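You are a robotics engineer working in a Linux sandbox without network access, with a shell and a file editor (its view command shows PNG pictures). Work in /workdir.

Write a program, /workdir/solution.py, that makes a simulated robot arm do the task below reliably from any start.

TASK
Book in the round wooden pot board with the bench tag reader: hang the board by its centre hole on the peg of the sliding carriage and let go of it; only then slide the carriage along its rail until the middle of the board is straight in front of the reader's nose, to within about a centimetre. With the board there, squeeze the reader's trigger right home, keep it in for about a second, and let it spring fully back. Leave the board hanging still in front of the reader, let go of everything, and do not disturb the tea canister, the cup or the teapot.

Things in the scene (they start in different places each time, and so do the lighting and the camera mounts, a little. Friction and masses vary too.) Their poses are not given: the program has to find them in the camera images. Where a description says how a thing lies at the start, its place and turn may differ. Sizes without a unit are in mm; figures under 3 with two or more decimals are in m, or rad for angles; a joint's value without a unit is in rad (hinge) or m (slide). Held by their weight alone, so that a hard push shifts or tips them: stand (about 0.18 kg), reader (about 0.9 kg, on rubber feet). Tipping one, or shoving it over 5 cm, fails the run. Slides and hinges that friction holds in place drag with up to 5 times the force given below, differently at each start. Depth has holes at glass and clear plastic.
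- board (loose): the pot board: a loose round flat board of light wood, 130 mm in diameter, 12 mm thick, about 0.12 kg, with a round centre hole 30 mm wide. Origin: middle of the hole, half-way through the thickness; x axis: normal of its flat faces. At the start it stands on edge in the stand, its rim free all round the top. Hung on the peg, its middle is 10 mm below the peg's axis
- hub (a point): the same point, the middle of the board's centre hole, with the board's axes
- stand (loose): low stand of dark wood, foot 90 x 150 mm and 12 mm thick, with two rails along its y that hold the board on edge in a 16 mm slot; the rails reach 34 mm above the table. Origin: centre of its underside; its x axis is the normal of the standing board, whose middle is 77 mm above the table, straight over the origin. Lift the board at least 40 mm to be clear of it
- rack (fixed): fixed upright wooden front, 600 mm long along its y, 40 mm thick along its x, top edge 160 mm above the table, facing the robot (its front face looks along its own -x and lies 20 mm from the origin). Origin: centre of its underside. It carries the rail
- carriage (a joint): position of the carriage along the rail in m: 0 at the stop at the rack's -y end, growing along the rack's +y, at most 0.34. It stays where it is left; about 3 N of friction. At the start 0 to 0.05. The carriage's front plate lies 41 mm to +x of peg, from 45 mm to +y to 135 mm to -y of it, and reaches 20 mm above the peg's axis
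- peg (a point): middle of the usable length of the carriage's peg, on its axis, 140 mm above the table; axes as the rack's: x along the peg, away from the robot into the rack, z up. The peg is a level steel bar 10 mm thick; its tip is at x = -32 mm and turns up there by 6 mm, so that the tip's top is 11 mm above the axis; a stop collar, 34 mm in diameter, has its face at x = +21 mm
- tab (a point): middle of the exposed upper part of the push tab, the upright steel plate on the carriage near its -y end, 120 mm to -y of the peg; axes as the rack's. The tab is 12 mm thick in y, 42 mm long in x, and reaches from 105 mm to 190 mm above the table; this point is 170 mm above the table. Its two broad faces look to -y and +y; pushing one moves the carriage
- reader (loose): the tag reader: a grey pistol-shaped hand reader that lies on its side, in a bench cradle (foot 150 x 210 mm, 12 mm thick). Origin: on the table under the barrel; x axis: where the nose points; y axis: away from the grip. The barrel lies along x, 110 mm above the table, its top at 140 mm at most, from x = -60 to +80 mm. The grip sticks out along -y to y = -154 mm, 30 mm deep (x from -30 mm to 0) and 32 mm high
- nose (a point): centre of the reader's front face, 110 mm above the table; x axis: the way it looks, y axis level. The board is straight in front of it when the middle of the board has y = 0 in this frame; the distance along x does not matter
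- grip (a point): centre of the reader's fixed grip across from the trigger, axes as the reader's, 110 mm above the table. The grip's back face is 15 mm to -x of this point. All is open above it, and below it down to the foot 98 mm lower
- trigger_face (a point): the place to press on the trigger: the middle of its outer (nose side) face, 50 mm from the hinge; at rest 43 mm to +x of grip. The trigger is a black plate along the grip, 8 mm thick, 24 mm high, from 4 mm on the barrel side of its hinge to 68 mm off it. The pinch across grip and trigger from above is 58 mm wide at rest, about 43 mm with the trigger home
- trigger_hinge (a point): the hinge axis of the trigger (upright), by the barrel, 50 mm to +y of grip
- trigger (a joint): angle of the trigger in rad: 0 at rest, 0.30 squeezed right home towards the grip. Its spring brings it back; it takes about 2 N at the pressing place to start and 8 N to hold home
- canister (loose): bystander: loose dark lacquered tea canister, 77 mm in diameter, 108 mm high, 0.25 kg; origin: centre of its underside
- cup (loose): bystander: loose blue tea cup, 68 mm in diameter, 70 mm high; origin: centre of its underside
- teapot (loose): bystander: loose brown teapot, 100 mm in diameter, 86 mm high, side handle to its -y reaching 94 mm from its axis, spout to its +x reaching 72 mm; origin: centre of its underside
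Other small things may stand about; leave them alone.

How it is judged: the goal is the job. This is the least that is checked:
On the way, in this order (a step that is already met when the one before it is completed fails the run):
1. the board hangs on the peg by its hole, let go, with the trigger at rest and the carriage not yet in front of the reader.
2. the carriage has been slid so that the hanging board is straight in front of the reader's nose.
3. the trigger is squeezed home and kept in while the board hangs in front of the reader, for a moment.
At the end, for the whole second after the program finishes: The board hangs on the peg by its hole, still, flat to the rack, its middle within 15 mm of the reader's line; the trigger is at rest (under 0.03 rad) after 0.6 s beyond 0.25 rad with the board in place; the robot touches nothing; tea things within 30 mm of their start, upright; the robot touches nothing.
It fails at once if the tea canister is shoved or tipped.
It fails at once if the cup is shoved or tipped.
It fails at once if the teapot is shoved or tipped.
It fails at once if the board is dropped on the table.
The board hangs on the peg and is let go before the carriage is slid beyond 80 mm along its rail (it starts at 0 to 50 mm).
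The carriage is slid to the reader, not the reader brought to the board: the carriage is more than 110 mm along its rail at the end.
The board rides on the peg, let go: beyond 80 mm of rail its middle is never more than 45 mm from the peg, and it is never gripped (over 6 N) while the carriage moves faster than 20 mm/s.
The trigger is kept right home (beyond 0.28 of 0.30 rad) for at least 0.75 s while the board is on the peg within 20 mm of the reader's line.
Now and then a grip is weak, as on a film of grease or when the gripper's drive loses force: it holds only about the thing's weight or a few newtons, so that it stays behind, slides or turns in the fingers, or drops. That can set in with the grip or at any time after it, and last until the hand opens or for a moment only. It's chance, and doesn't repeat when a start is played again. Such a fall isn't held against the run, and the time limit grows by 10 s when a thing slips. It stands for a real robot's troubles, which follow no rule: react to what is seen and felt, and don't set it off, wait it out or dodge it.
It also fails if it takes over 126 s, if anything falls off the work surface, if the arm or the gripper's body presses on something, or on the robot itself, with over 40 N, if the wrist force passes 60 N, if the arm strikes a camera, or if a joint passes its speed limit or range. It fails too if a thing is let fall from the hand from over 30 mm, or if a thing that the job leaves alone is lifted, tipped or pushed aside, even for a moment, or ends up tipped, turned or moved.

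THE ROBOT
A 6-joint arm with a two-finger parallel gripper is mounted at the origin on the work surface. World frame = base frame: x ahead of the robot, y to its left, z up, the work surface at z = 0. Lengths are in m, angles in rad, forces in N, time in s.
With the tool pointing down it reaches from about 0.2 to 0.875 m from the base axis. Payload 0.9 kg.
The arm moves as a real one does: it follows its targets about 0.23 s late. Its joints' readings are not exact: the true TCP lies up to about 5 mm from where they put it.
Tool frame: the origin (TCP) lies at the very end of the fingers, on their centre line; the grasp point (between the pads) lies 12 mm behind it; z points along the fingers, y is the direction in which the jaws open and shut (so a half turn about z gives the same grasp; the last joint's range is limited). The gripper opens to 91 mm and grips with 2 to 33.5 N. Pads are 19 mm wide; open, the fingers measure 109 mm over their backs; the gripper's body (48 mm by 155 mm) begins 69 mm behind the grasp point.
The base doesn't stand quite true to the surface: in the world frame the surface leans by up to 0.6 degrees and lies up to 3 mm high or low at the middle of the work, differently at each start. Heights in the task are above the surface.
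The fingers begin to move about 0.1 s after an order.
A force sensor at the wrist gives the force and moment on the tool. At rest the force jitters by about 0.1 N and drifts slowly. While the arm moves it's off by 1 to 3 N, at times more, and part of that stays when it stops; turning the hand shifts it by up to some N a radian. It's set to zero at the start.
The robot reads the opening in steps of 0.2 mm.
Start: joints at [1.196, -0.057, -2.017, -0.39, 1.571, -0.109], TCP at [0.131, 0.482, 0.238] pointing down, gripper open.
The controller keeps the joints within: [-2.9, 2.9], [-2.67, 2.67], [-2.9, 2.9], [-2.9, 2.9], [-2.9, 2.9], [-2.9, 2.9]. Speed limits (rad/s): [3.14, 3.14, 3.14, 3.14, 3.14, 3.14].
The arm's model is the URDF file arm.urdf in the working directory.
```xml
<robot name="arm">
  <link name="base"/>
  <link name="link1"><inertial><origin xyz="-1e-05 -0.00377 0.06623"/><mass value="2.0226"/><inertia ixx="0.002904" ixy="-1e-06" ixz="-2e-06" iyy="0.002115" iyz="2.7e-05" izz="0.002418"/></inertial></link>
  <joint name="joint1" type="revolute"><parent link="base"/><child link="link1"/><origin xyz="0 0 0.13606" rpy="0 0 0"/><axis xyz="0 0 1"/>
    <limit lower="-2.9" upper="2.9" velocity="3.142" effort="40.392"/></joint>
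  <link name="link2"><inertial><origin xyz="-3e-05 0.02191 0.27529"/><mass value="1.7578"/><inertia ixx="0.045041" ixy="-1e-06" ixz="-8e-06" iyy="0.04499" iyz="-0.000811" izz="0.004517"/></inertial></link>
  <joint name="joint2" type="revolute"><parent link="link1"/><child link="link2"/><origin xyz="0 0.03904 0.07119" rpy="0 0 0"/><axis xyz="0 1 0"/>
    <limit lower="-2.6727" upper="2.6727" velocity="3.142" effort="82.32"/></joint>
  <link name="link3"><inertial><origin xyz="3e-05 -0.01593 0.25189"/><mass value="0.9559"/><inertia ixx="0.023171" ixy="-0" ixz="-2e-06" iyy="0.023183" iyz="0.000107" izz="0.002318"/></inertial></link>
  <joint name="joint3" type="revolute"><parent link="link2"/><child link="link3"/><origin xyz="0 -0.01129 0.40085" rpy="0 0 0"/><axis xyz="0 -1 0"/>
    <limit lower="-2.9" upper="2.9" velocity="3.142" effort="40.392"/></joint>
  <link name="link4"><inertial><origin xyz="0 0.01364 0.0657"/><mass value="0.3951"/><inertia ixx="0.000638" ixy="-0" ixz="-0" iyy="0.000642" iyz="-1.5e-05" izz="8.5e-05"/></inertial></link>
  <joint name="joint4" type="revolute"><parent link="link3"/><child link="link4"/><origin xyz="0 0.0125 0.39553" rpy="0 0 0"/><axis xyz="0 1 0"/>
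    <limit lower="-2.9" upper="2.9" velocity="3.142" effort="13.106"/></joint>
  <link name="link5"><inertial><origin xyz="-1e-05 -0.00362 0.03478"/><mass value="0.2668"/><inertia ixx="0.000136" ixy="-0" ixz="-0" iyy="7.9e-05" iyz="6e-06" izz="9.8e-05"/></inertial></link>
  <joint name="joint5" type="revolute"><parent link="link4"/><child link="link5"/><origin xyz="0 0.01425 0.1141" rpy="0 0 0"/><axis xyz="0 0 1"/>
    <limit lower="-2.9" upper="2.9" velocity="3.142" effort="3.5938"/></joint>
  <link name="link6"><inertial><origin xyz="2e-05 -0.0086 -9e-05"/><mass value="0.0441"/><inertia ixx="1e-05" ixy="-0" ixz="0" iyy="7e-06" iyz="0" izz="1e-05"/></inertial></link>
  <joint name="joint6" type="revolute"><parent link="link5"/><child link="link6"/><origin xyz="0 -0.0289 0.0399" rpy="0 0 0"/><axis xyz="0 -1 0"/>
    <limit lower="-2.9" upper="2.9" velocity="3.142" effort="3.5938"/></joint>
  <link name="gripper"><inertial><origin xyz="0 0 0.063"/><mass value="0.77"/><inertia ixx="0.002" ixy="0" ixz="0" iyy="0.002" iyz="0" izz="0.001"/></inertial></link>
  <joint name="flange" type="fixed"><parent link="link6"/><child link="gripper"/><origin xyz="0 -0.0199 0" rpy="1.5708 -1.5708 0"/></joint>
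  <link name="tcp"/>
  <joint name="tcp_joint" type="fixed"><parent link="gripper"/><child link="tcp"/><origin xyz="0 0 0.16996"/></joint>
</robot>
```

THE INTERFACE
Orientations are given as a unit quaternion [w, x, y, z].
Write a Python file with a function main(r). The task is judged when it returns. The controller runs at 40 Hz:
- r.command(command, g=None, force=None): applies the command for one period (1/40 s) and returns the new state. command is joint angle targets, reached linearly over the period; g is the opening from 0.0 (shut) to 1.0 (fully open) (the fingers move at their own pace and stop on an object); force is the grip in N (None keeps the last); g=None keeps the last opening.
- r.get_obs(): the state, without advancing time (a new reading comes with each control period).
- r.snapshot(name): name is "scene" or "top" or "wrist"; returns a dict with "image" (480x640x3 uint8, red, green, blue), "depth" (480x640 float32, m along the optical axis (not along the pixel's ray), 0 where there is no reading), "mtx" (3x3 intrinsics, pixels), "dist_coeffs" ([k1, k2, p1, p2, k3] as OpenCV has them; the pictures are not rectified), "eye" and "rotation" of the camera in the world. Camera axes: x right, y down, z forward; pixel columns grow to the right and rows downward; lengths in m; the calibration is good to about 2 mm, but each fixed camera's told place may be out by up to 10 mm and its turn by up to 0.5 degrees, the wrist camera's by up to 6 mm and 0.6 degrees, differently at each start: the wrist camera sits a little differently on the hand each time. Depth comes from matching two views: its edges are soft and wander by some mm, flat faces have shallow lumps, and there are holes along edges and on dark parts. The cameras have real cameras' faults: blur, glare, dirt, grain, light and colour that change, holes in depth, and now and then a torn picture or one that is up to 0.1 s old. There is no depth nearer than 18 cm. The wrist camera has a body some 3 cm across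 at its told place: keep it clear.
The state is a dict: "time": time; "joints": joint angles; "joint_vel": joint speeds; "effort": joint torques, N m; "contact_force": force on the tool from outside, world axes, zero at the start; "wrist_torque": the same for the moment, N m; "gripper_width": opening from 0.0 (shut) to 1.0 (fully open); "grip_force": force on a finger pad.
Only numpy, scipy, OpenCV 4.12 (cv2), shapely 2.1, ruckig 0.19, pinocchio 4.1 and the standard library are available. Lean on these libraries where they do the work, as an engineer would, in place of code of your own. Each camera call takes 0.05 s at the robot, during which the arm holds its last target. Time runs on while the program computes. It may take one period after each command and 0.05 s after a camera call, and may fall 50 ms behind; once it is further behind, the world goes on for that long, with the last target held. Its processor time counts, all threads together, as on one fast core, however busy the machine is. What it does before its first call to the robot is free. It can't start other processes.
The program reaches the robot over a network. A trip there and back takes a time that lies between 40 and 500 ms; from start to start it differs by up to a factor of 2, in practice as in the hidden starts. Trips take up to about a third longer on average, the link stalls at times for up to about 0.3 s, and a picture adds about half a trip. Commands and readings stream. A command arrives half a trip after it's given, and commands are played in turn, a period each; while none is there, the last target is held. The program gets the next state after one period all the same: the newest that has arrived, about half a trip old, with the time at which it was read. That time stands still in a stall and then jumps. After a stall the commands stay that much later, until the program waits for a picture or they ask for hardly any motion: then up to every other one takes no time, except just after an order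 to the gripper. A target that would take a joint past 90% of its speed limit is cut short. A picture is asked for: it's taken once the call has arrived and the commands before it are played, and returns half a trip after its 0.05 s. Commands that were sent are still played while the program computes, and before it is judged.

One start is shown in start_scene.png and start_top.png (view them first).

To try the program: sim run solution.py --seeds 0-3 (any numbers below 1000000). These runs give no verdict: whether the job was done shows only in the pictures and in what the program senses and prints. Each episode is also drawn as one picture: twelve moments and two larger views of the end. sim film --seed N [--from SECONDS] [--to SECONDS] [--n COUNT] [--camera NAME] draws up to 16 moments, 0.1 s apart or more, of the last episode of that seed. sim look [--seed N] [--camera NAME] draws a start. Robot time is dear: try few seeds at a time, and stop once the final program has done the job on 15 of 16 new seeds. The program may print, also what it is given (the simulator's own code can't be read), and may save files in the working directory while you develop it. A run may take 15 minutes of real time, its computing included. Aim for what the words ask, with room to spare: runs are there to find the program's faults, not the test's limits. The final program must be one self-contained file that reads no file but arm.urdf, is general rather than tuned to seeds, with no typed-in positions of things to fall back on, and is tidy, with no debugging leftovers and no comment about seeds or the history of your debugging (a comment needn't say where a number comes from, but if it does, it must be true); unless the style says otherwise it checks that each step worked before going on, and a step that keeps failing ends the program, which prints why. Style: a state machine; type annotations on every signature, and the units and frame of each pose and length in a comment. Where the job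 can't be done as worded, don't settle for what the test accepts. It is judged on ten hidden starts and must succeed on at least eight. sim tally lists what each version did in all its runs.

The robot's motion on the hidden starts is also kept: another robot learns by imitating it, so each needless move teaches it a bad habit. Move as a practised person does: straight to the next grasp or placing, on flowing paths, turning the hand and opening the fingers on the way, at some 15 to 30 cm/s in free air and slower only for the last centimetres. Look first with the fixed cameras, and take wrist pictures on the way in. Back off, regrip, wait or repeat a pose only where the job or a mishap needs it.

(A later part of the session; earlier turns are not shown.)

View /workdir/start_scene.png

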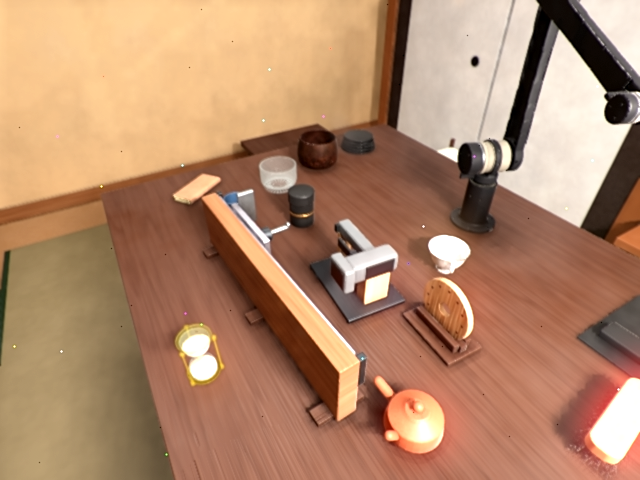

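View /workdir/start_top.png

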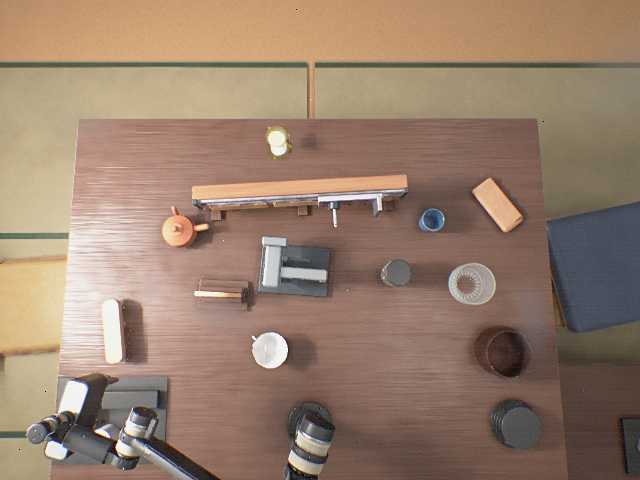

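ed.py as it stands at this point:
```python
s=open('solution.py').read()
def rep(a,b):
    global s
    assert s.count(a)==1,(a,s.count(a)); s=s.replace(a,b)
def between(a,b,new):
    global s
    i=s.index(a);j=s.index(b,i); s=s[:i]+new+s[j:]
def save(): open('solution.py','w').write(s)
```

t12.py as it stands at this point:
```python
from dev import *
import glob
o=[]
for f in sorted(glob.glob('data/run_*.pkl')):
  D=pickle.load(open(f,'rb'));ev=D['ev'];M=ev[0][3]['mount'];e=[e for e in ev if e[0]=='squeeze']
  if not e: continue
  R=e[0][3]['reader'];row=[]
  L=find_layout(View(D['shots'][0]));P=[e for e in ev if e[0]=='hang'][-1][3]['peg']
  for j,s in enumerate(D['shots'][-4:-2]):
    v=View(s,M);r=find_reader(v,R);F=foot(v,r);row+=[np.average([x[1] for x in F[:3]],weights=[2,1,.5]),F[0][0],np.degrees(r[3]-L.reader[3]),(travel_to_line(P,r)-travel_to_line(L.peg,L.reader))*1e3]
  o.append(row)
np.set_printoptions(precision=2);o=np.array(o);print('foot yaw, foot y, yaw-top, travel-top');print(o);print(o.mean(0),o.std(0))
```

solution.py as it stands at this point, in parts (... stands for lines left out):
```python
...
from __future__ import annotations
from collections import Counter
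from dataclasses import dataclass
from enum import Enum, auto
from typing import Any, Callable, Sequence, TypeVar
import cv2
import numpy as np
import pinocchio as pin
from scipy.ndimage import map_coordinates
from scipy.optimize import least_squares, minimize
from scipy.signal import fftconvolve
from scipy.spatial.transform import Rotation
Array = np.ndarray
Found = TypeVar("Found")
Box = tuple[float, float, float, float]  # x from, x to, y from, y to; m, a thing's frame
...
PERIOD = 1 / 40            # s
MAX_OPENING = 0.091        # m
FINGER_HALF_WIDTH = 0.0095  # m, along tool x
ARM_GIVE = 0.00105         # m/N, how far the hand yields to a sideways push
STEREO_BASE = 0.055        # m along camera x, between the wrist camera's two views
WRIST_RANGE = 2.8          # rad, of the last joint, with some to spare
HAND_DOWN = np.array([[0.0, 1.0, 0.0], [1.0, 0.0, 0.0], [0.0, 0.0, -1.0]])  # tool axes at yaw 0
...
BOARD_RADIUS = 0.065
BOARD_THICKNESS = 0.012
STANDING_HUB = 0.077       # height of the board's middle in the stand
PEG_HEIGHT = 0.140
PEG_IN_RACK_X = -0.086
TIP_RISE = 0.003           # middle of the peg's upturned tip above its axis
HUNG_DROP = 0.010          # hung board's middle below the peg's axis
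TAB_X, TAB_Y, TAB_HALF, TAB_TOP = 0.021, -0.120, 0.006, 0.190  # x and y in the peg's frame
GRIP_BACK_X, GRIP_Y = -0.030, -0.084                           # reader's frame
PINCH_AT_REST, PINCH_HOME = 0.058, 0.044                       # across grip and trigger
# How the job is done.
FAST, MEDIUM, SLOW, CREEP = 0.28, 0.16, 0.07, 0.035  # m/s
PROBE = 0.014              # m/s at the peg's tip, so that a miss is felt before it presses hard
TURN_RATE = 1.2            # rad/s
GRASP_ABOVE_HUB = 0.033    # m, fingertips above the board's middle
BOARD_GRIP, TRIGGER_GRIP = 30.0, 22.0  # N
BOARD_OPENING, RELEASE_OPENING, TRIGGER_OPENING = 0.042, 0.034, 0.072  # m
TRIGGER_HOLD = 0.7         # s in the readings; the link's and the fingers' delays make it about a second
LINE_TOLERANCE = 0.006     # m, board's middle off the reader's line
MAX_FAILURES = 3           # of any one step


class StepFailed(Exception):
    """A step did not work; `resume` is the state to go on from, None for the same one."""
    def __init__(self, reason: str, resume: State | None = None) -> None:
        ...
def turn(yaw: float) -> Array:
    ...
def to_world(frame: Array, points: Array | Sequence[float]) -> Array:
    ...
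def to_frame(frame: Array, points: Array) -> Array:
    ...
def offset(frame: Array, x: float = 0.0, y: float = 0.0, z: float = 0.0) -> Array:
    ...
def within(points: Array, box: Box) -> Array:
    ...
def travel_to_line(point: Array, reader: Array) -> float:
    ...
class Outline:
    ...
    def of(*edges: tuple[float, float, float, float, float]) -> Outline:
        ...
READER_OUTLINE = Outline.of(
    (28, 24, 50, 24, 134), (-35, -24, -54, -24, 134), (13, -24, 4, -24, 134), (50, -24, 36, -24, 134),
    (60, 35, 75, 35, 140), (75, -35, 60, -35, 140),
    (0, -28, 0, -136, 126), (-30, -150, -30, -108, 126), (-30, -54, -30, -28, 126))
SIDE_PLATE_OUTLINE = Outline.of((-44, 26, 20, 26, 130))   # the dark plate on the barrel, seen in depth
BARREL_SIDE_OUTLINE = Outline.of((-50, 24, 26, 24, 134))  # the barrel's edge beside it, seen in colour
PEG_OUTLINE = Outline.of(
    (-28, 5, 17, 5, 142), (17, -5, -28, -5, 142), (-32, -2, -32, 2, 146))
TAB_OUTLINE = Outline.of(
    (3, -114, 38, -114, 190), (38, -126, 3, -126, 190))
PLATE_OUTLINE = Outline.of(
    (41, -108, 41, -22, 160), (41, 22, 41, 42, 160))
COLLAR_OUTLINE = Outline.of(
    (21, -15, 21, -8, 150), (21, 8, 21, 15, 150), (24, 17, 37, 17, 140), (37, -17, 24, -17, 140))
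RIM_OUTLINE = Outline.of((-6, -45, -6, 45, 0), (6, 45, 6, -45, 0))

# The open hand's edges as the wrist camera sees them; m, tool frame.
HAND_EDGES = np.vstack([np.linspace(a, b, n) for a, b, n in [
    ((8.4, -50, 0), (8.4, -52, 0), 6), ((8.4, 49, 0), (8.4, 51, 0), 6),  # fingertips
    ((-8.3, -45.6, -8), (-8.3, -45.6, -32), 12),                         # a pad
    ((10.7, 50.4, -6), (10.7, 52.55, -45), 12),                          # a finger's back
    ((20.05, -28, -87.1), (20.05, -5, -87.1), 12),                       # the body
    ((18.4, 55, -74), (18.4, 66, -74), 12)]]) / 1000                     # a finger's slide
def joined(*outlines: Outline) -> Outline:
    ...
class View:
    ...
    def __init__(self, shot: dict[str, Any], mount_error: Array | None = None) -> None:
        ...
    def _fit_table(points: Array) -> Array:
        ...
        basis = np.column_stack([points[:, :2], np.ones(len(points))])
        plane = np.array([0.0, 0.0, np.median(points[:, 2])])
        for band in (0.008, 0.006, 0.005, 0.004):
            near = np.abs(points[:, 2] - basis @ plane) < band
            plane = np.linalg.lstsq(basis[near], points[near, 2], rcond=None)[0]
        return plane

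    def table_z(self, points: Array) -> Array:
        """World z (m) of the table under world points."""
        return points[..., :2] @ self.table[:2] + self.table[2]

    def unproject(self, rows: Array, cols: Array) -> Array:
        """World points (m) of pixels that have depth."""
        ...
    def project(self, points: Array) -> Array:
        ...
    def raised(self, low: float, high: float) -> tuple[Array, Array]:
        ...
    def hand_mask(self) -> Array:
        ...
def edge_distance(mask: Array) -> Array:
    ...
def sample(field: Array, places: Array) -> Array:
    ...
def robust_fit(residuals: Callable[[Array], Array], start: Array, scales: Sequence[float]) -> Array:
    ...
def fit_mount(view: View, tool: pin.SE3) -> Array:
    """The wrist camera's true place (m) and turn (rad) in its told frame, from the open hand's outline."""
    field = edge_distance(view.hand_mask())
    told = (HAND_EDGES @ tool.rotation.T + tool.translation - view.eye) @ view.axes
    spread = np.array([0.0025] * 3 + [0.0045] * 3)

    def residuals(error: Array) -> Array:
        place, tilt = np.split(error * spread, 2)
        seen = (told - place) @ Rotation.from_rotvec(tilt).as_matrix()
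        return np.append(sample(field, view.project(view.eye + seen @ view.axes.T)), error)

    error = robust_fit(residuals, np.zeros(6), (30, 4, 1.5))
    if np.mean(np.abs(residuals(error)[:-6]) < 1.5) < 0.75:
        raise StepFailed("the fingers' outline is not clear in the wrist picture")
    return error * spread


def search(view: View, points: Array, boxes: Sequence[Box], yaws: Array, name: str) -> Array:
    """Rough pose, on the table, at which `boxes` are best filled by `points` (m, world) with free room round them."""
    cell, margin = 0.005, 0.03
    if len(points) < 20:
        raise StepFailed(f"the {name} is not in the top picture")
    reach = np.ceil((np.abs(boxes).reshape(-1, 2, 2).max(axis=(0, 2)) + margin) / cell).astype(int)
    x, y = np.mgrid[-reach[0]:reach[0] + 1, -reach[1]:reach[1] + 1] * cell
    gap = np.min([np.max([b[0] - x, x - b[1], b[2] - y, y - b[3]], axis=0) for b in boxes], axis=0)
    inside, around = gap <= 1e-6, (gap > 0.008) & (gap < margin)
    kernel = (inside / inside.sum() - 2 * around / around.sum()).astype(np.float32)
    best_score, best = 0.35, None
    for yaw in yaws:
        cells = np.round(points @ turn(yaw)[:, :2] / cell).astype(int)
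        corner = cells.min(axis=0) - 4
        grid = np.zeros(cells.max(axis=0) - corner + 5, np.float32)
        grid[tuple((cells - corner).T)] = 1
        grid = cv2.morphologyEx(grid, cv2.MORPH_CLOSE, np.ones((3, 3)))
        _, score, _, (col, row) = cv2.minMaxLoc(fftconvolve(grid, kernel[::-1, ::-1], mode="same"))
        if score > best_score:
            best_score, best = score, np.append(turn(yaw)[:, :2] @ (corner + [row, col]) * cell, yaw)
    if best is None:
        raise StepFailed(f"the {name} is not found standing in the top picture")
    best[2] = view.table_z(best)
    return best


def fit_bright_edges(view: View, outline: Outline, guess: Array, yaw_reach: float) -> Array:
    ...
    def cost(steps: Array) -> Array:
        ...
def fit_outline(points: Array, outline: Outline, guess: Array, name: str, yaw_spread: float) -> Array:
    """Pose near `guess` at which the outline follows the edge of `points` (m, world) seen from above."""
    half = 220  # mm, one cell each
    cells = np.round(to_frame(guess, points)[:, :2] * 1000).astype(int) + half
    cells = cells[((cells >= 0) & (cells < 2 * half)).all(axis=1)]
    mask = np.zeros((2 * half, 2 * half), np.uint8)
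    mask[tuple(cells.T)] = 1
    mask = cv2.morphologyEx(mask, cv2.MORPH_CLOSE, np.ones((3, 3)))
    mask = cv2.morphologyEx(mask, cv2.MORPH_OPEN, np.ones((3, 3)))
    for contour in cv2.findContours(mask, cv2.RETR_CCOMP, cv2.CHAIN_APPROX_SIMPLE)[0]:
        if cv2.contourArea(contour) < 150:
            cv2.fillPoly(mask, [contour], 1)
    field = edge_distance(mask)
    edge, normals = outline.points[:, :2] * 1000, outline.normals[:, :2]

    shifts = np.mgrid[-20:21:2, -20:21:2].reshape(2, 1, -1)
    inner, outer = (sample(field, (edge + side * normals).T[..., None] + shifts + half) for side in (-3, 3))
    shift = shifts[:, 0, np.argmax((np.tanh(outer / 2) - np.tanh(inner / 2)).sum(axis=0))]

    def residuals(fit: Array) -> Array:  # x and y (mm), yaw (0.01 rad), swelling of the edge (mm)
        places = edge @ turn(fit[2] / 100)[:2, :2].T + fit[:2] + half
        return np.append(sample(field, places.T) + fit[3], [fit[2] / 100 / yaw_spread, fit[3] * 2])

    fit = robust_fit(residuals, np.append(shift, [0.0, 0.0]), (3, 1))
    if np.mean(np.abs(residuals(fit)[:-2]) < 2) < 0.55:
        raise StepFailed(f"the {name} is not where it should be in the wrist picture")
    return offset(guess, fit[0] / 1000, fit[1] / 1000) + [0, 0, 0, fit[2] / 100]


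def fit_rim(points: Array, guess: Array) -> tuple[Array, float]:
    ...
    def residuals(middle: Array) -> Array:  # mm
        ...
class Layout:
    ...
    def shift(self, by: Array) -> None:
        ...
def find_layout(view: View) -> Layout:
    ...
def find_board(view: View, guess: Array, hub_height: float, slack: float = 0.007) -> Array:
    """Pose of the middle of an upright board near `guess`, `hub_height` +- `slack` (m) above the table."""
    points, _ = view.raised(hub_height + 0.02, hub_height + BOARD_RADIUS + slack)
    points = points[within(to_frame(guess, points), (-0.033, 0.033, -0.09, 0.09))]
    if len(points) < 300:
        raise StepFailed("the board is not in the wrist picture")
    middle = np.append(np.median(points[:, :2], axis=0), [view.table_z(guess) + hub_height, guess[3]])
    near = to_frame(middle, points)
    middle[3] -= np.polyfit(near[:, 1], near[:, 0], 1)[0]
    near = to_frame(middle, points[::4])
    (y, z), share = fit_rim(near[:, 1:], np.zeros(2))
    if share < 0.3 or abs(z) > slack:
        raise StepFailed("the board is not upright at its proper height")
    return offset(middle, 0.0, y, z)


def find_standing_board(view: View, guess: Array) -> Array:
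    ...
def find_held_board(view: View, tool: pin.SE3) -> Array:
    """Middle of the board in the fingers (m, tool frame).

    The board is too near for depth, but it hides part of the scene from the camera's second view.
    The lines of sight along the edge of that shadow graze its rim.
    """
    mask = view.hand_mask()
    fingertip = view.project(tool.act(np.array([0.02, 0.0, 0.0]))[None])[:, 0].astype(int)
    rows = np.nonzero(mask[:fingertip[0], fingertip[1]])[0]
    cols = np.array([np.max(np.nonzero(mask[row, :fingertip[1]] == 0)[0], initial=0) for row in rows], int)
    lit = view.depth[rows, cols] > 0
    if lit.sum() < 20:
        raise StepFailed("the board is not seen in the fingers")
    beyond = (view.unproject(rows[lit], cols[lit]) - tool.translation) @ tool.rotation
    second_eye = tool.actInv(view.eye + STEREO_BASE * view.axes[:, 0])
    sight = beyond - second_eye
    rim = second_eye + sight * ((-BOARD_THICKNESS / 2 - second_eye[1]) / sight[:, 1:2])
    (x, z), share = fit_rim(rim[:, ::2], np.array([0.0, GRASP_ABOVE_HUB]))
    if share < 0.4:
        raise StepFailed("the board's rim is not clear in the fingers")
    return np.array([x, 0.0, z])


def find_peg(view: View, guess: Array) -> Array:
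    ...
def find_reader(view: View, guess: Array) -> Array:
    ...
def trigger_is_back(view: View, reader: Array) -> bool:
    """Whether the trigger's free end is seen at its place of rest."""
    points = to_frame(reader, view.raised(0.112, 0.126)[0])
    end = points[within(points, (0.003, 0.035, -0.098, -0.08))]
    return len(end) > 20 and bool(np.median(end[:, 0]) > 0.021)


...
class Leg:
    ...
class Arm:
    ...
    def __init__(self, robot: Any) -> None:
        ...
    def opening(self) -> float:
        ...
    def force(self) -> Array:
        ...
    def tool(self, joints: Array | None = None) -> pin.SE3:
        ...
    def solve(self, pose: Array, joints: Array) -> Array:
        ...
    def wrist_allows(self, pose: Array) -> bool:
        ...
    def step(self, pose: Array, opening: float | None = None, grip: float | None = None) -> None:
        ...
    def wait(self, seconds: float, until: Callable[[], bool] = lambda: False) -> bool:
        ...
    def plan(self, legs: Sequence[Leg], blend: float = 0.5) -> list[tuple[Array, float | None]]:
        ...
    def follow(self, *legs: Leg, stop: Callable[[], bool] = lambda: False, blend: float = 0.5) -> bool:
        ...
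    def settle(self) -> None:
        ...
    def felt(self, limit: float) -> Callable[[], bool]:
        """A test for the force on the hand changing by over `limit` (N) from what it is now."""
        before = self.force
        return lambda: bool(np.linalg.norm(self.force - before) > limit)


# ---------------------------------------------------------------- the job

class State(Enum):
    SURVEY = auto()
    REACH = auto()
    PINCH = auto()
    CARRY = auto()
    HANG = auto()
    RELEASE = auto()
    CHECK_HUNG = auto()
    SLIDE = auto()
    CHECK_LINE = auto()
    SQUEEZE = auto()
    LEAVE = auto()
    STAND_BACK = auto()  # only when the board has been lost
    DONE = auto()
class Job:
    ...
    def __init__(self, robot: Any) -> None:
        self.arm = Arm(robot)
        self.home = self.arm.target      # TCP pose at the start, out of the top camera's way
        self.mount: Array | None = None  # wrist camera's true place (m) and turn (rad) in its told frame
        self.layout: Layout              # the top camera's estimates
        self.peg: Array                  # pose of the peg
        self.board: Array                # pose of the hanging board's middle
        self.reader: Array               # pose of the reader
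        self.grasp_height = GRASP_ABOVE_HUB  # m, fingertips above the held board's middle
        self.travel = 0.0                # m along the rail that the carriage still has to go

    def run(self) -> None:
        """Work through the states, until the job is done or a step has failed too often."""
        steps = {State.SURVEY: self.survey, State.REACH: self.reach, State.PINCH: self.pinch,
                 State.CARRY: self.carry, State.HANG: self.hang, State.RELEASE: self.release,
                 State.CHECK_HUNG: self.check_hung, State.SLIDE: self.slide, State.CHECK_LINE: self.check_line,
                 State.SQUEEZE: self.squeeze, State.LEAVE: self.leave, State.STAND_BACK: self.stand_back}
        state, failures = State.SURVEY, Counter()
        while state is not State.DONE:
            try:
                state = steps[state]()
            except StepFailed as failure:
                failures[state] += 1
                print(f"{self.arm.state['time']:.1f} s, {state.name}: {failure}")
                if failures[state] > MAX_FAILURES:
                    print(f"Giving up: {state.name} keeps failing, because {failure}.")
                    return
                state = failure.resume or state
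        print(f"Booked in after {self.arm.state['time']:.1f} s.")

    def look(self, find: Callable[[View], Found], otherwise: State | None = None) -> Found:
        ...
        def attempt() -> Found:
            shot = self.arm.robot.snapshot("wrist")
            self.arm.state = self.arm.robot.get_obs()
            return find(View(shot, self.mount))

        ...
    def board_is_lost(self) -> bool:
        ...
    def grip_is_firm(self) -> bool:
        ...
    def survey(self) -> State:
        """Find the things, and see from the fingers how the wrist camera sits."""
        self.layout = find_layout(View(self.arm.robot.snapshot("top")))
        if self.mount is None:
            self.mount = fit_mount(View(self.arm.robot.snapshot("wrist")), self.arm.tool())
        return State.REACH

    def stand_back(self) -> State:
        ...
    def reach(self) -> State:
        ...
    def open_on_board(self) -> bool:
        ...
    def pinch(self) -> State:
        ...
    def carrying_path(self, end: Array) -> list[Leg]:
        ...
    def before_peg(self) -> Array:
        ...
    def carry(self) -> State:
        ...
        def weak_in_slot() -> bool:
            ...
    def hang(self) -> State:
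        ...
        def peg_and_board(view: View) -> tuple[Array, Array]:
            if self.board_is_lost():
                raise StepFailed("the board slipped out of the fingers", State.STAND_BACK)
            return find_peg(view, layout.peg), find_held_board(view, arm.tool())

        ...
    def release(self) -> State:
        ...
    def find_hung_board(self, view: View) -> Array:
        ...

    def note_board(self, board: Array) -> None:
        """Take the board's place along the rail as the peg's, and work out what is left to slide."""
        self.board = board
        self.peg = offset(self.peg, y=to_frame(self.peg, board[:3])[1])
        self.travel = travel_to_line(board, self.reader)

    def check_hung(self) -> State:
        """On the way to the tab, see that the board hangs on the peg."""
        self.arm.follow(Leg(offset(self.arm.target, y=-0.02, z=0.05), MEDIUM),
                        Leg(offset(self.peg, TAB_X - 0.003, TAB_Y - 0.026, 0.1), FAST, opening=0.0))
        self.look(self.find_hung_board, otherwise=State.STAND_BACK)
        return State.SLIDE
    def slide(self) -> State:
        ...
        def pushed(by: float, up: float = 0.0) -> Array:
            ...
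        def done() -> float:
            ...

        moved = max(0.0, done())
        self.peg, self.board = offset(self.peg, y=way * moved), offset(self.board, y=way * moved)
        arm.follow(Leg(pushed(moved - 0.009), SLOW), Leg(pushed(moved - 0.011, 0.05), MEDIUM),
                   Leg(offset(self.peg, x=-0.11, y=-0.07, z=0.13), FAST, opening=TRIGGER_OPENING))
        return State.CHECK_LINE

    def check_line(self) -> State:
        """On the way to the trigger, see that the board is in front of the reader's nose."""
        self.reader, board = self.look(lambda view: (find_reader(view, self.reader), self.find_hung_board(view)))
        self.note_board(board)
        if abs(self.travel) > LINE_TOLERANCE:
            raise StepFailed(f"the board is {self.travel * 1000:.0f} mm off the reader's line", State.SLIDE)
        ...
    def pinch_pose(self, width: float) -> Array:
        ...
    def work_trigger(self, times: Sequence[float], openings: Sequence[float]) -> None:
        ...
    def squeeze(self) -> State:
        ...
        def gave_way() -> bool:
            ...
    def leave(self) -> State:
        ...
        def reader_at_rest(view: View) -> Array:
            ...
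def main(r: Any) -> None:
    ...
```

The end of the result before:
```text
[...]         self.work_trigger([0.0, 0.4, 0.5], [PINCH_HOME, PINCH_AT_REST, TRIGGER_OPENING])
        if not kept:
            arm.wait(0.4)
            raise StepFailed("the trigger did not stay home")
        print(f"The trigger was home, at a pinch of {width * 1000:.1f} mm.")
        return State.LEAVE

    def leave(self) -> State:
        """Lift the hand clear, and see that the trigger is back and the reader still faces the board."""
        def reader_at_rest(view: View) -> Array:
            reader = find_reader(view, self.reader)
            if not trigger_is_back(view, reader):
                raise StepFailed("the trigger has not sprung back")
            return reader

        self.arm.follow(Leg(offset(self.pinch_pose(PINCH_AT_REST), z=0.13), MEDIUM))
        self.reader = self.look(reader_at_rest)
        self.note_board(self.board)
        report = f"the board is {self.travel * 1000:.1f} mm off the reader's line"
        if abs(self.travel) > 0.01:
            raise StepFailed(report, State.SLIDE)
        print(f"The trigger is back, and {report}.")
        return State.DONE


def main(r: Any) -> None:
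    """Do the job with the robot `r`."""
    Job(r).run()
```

```bash
cd /workdir; python3 - <<'E'
from ed import *
rep("TRIGGER_HOLD = 0.7         # s in the readings; the link's and the fingers' delays make it about a second","TRIGGER_HOLD = 0.8         # s seen in the readings; the link's and the fingers' delays add to it")
rep('''    def table_z(self''','''    def camera(self) -> pin.SE3:
        """The camera's frame in the world."""
        return pin.SE3(self.axes, self.eye)

    def table_z(self''')
rep('''            self.mount = fit_mount(View(self.arm.robot.snapshot("wrist")), self.arm.tool())
''','''            shot = self.arm.robot.snapshot("wrist")
            self.mount = fit_mount(View(shot), self.arm.tool())
            self.tool_in_camera = View(shot, self.mount).camera().actInv(self.arm.tool())
''')
rep("        self.layout: Layout  ","        self.tool_in_camera: pin.SE3     # tool frame in the wrist camera's true frame\n        self.layout: Layout  ")
rep("find_held_board(view, arm.tool())","find_held_board(view, view.camera() * self.tool_in_camera)")
rep("# The open hand's edges as the wrist camera sees them; m, tool frame.","# The open hand's edges as the wrist camera sees them; tool frame, written in mm and kept in m.")
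rep("class State(Enum):\n",'class State(Enum):\n    """The steps of the job, in their usual order."""\n')
save()
E
cat > t13.py <<'E'
import re,glob,pickle,numpy as np,sys
src=open('solution.py').read()
src=src.replace('    if best is None:','    print("  search",name,round(best_score,2),end="")\n    if best is None:')
src=src.replace('    if np.mean(np.abs(residuals(fit)[:-2]) < 2)','    print("  outline",name,round(np.mean(np.abs(residuals(fit)[:-2]) < 2),2),np.round(fit[:2]),end="")\n    if np.mean(np.abs(residuals(fit)[:-2]) < 2)')
src=src.replace('    if np.mean(np.abs(residuals(error)','    print("  mount",round(np.mean(np.abs(residuals(error)[:-6]) < 1.5),2),end="")\n    if np.mean(np.abs(residuals(error)')
src=src.replace('    if share < 0.3 or','    print("  rim",len(points),round(share,2),round(z*1e3,1),end="")\n    if share < 0.3 or')
src=src.replace('    if share < 0.4:','    print("  held",len(rim),round(share,2),round(x*1e3,1),round(z*1e3,1),end="")\n    if share < 0.4:')
src=src.replace('    return len(end) > 20','    print("  trig",len(end),round(np.median(end[:,0])*1e3,1),end="")\n    return len(end) > 20')
open('sol_dbg.py','w').write(src)
from sol_dbg import *
def arm(o):
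    class R:
        def get_obs(s): return o
    return Arm(R())
for f in sorted(glob.glob(sys.argv[1] if len(sys.argv)>1 else 'data/run_*.pkl')):
    D=pickle.load(open(f,'rb'));S=D['shots'];ev=D['ev'];L=find_layout(View(S[0]));M=fit_mount(View(S[1]),arm(S[1]['obs']).tool());print()
    def sh(n):
        e=[e for e in ev if e[0] in n][-1];return [s for s in S if s['k']>e[2]][0],e[3]
    try:
        find_standing_board(View(S[2],M),L.stand)
        s,e=sh(['hang']);v=View(s,M);find_peg(v,L.peg);find_held_board(v,arm(s['obs']).tool());print(' |',end='')
        s,e=sh(['check_hung']);b=find_board(View(s,M),e['board'],.13);print('',np.round(to_frame(e['peg'],b[:3])*1e3,1),end=' |')
        s,e=sh(['check_line']);v=View(s,M);R=find_reader(v,e['reader']);b=find_board(v,e['board'],.13);print('',np.round(to_frame(sh(['slide'])[1]['peg'],b[:3])*1e3,1),round(np.degrees(b[3]-e['peg'][3]),1),end=' |')
        s,e=sh(['leave']);v=View(s,M);trigger_is_back(v,find_reader(v,R));print()
    except Exception as x: print(repr(x))
E
python3 t13.py
```

```text
  search rack 0.73  search reader 0.84  search board 0.94  mount 1.0
  rim 3786 0.96 0.1  outline board 1.0 [0. 5.]  outline peg 0.91 [ 1. -0.]  held 131 0.94 1.0 32.1 |  rim 2444 0.86 0.5 [  6.7   2.  -10.4] |  outline reader 1.0 [-1.  1.]  rim 10227 0.45 0.4 [-1.4  3.3 -7.4] 0.2 |  outline reader 1.0 [1. 0.]  trig 308 23.6
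  search rack 0.74  search reader 0.82  search board 0.91  mount 1.0
  rim 3218 0.92 -1.0  outline board 1.0 [-0.  8.]  outline peg 0.9 [ 7. -1.]  held 118 1.0 -1.8 40.3 |  rim 2470 0.87 -1.0 [  4.8   1.9 -10.9] |  outline reader 0.96 [-0.  1.]  rim 8945 0.45 -1.6 [ -4.4   2.5 -11.2] 0.0 |  outline reader 1.0 [ 1. -1.]  trig 259 23.3
  search rack 0.75  search reader 0.8  search board 0.75  mount 1.0
  rim 3785 0.91 -1.0  outline board 1.0 [ 0. -5.]  outline peg 0.99 [  8. -15.]  held 129 1.0 -0.5 37.0 |  rim 2627 0.86 -0.3 [  7.9   2.3 -10.5] |  outline reader 0.99 [-0.  1.]  rim 9198 0.45 -1.4 [ -2.   -3.5 -10.6] 0.0 |  outline reader 1.0 [ 1. -1.]  trig 282 23.1
  search rack 0.73  search reader 0.87  search board 0.83  mount 1.0
  rim 3645 0.9 -0.8  outline board 1.0 [-0. -2.]  outline peg 0.85 [ 2. -1.]  held 125 1.0 -0.6 33.6 |  rim 2291 0.91 -0.4 [  4.8   1.8 -10.6] |  outline reader 0.99 [-0.  1.]  rim 9552 0.44 -1.0 [-2.6  3.  -9.5] 0.5 |  outline reader 1.0 [ 0. -2.]  trig 327 23.9
  search rack 0.72  search reader 0.85  search board 0.81  mount 1.0
  rim 3275 0.92 -0.4  outline board 1.0 [-0. -4.]  outline peg 1.0 [-7. -5.]  held 133 0.95 1.9 35.9 |  rim 2715 0.78 1.4 [14.4  1.8 -9.1] |  outline reader 1.0 [0. 1.]  rim 9526 0.43 -0.3 [-2.3 -3.3 -8.9] 0.0 |  outline reader 0.99 [ 0. -0.]  trig 260 23.3
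  search rack 0.75  search reader 0.86  search board 0.79  mount 1.0
  rim 3713 0.95 -1.3  outline board 1.0 [-0. -4.]  outline peg 0.9 [-2.  4.]  held 112 0.53 -0.4 32.8 |  rim 2480 0.89 -1.3 [  5.1   1.  -11.8] |  outline reader 1.0 [-1.  1.]  rim 9425 0.46 -1.7 [ -3.5   2.8 -10.8] 0.2 |  outline reader 0.99 [ 1. -0.]  trig 289 22.9
  search rack 0.73  search reader 0.87  search board 0.68  mount 1.0
  rim 3364 0.91 -0.9  outline board 1.0 [-0. -7.]  outline peg 0.98 [-5. -2.]  held 126 0.84 0.8 34.6 |  rim 2458 0.9 -0.5 [  6.5   1.8 -10.3] |  outline reader 0.99 [-1.  1.]  rim 9020 0.43 -1.3 [-3.8  2.1 -9.6] 0.5 |  outline reader 1.0 [ 0. -0.]  trig 332 23.6
  search rack 0.73  search reader 0.86  search board 0.91  mount 1.0
  rim 3461 0.92 -0.9  outline board 1.0 [0. 1.]  outline peg 0.94 [-8. -6.]  held 121 0.77 5.1 63.0 |  rim 2454 0.87 -0.6 [ -0.4   0.6 -11.2] |  outline reader 1.0 [0. 0.]  rim 9301 0.47 -1.1 [ -8.2   0.2 -11. ] 2.5 |  outline reader 1.0 [ 0. -1.]  trig 211 23.8
  search rack 0.73  search reader 0.87  search board 0.78  mount 0.98
  rim 3621 0.92 -1.8  outline board 1.0 [-0.  4.]  outline peg 0.96 [-2.  4.]  held 132 1.0 -1.5 40.2 |  rim 2709 0.82 -1.1 [ 11.1  -0.4 -11.6] |  outline reader 1.0 [0. 0.]  rim 9126 0.46 -2.2 [ -2.3   0.6 -11.4] 0.4 |  outline reader 1.0 [ 1. -1.]  trig 255 23.0
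  search rack 0.74  search reader 0.86  search board 0.96  mount 1.0
  rim 3669 0.92 -1.2  outline board 1.0 [-0.  1.]  outline peg 0.94 [3. 1.]  held 127 0.87 -0.1 34.9 |  rim 2107 0.87 -0.7 [  5.8   1.6 -10.9] |  outline reader 1.0 [-1.  1.]  rim 9901 0.45 -1.6 [ -3.5   2.2 -10.8] 0.4 |  outline reader 1.0 [1. 0.]  trig 303 22.9
```

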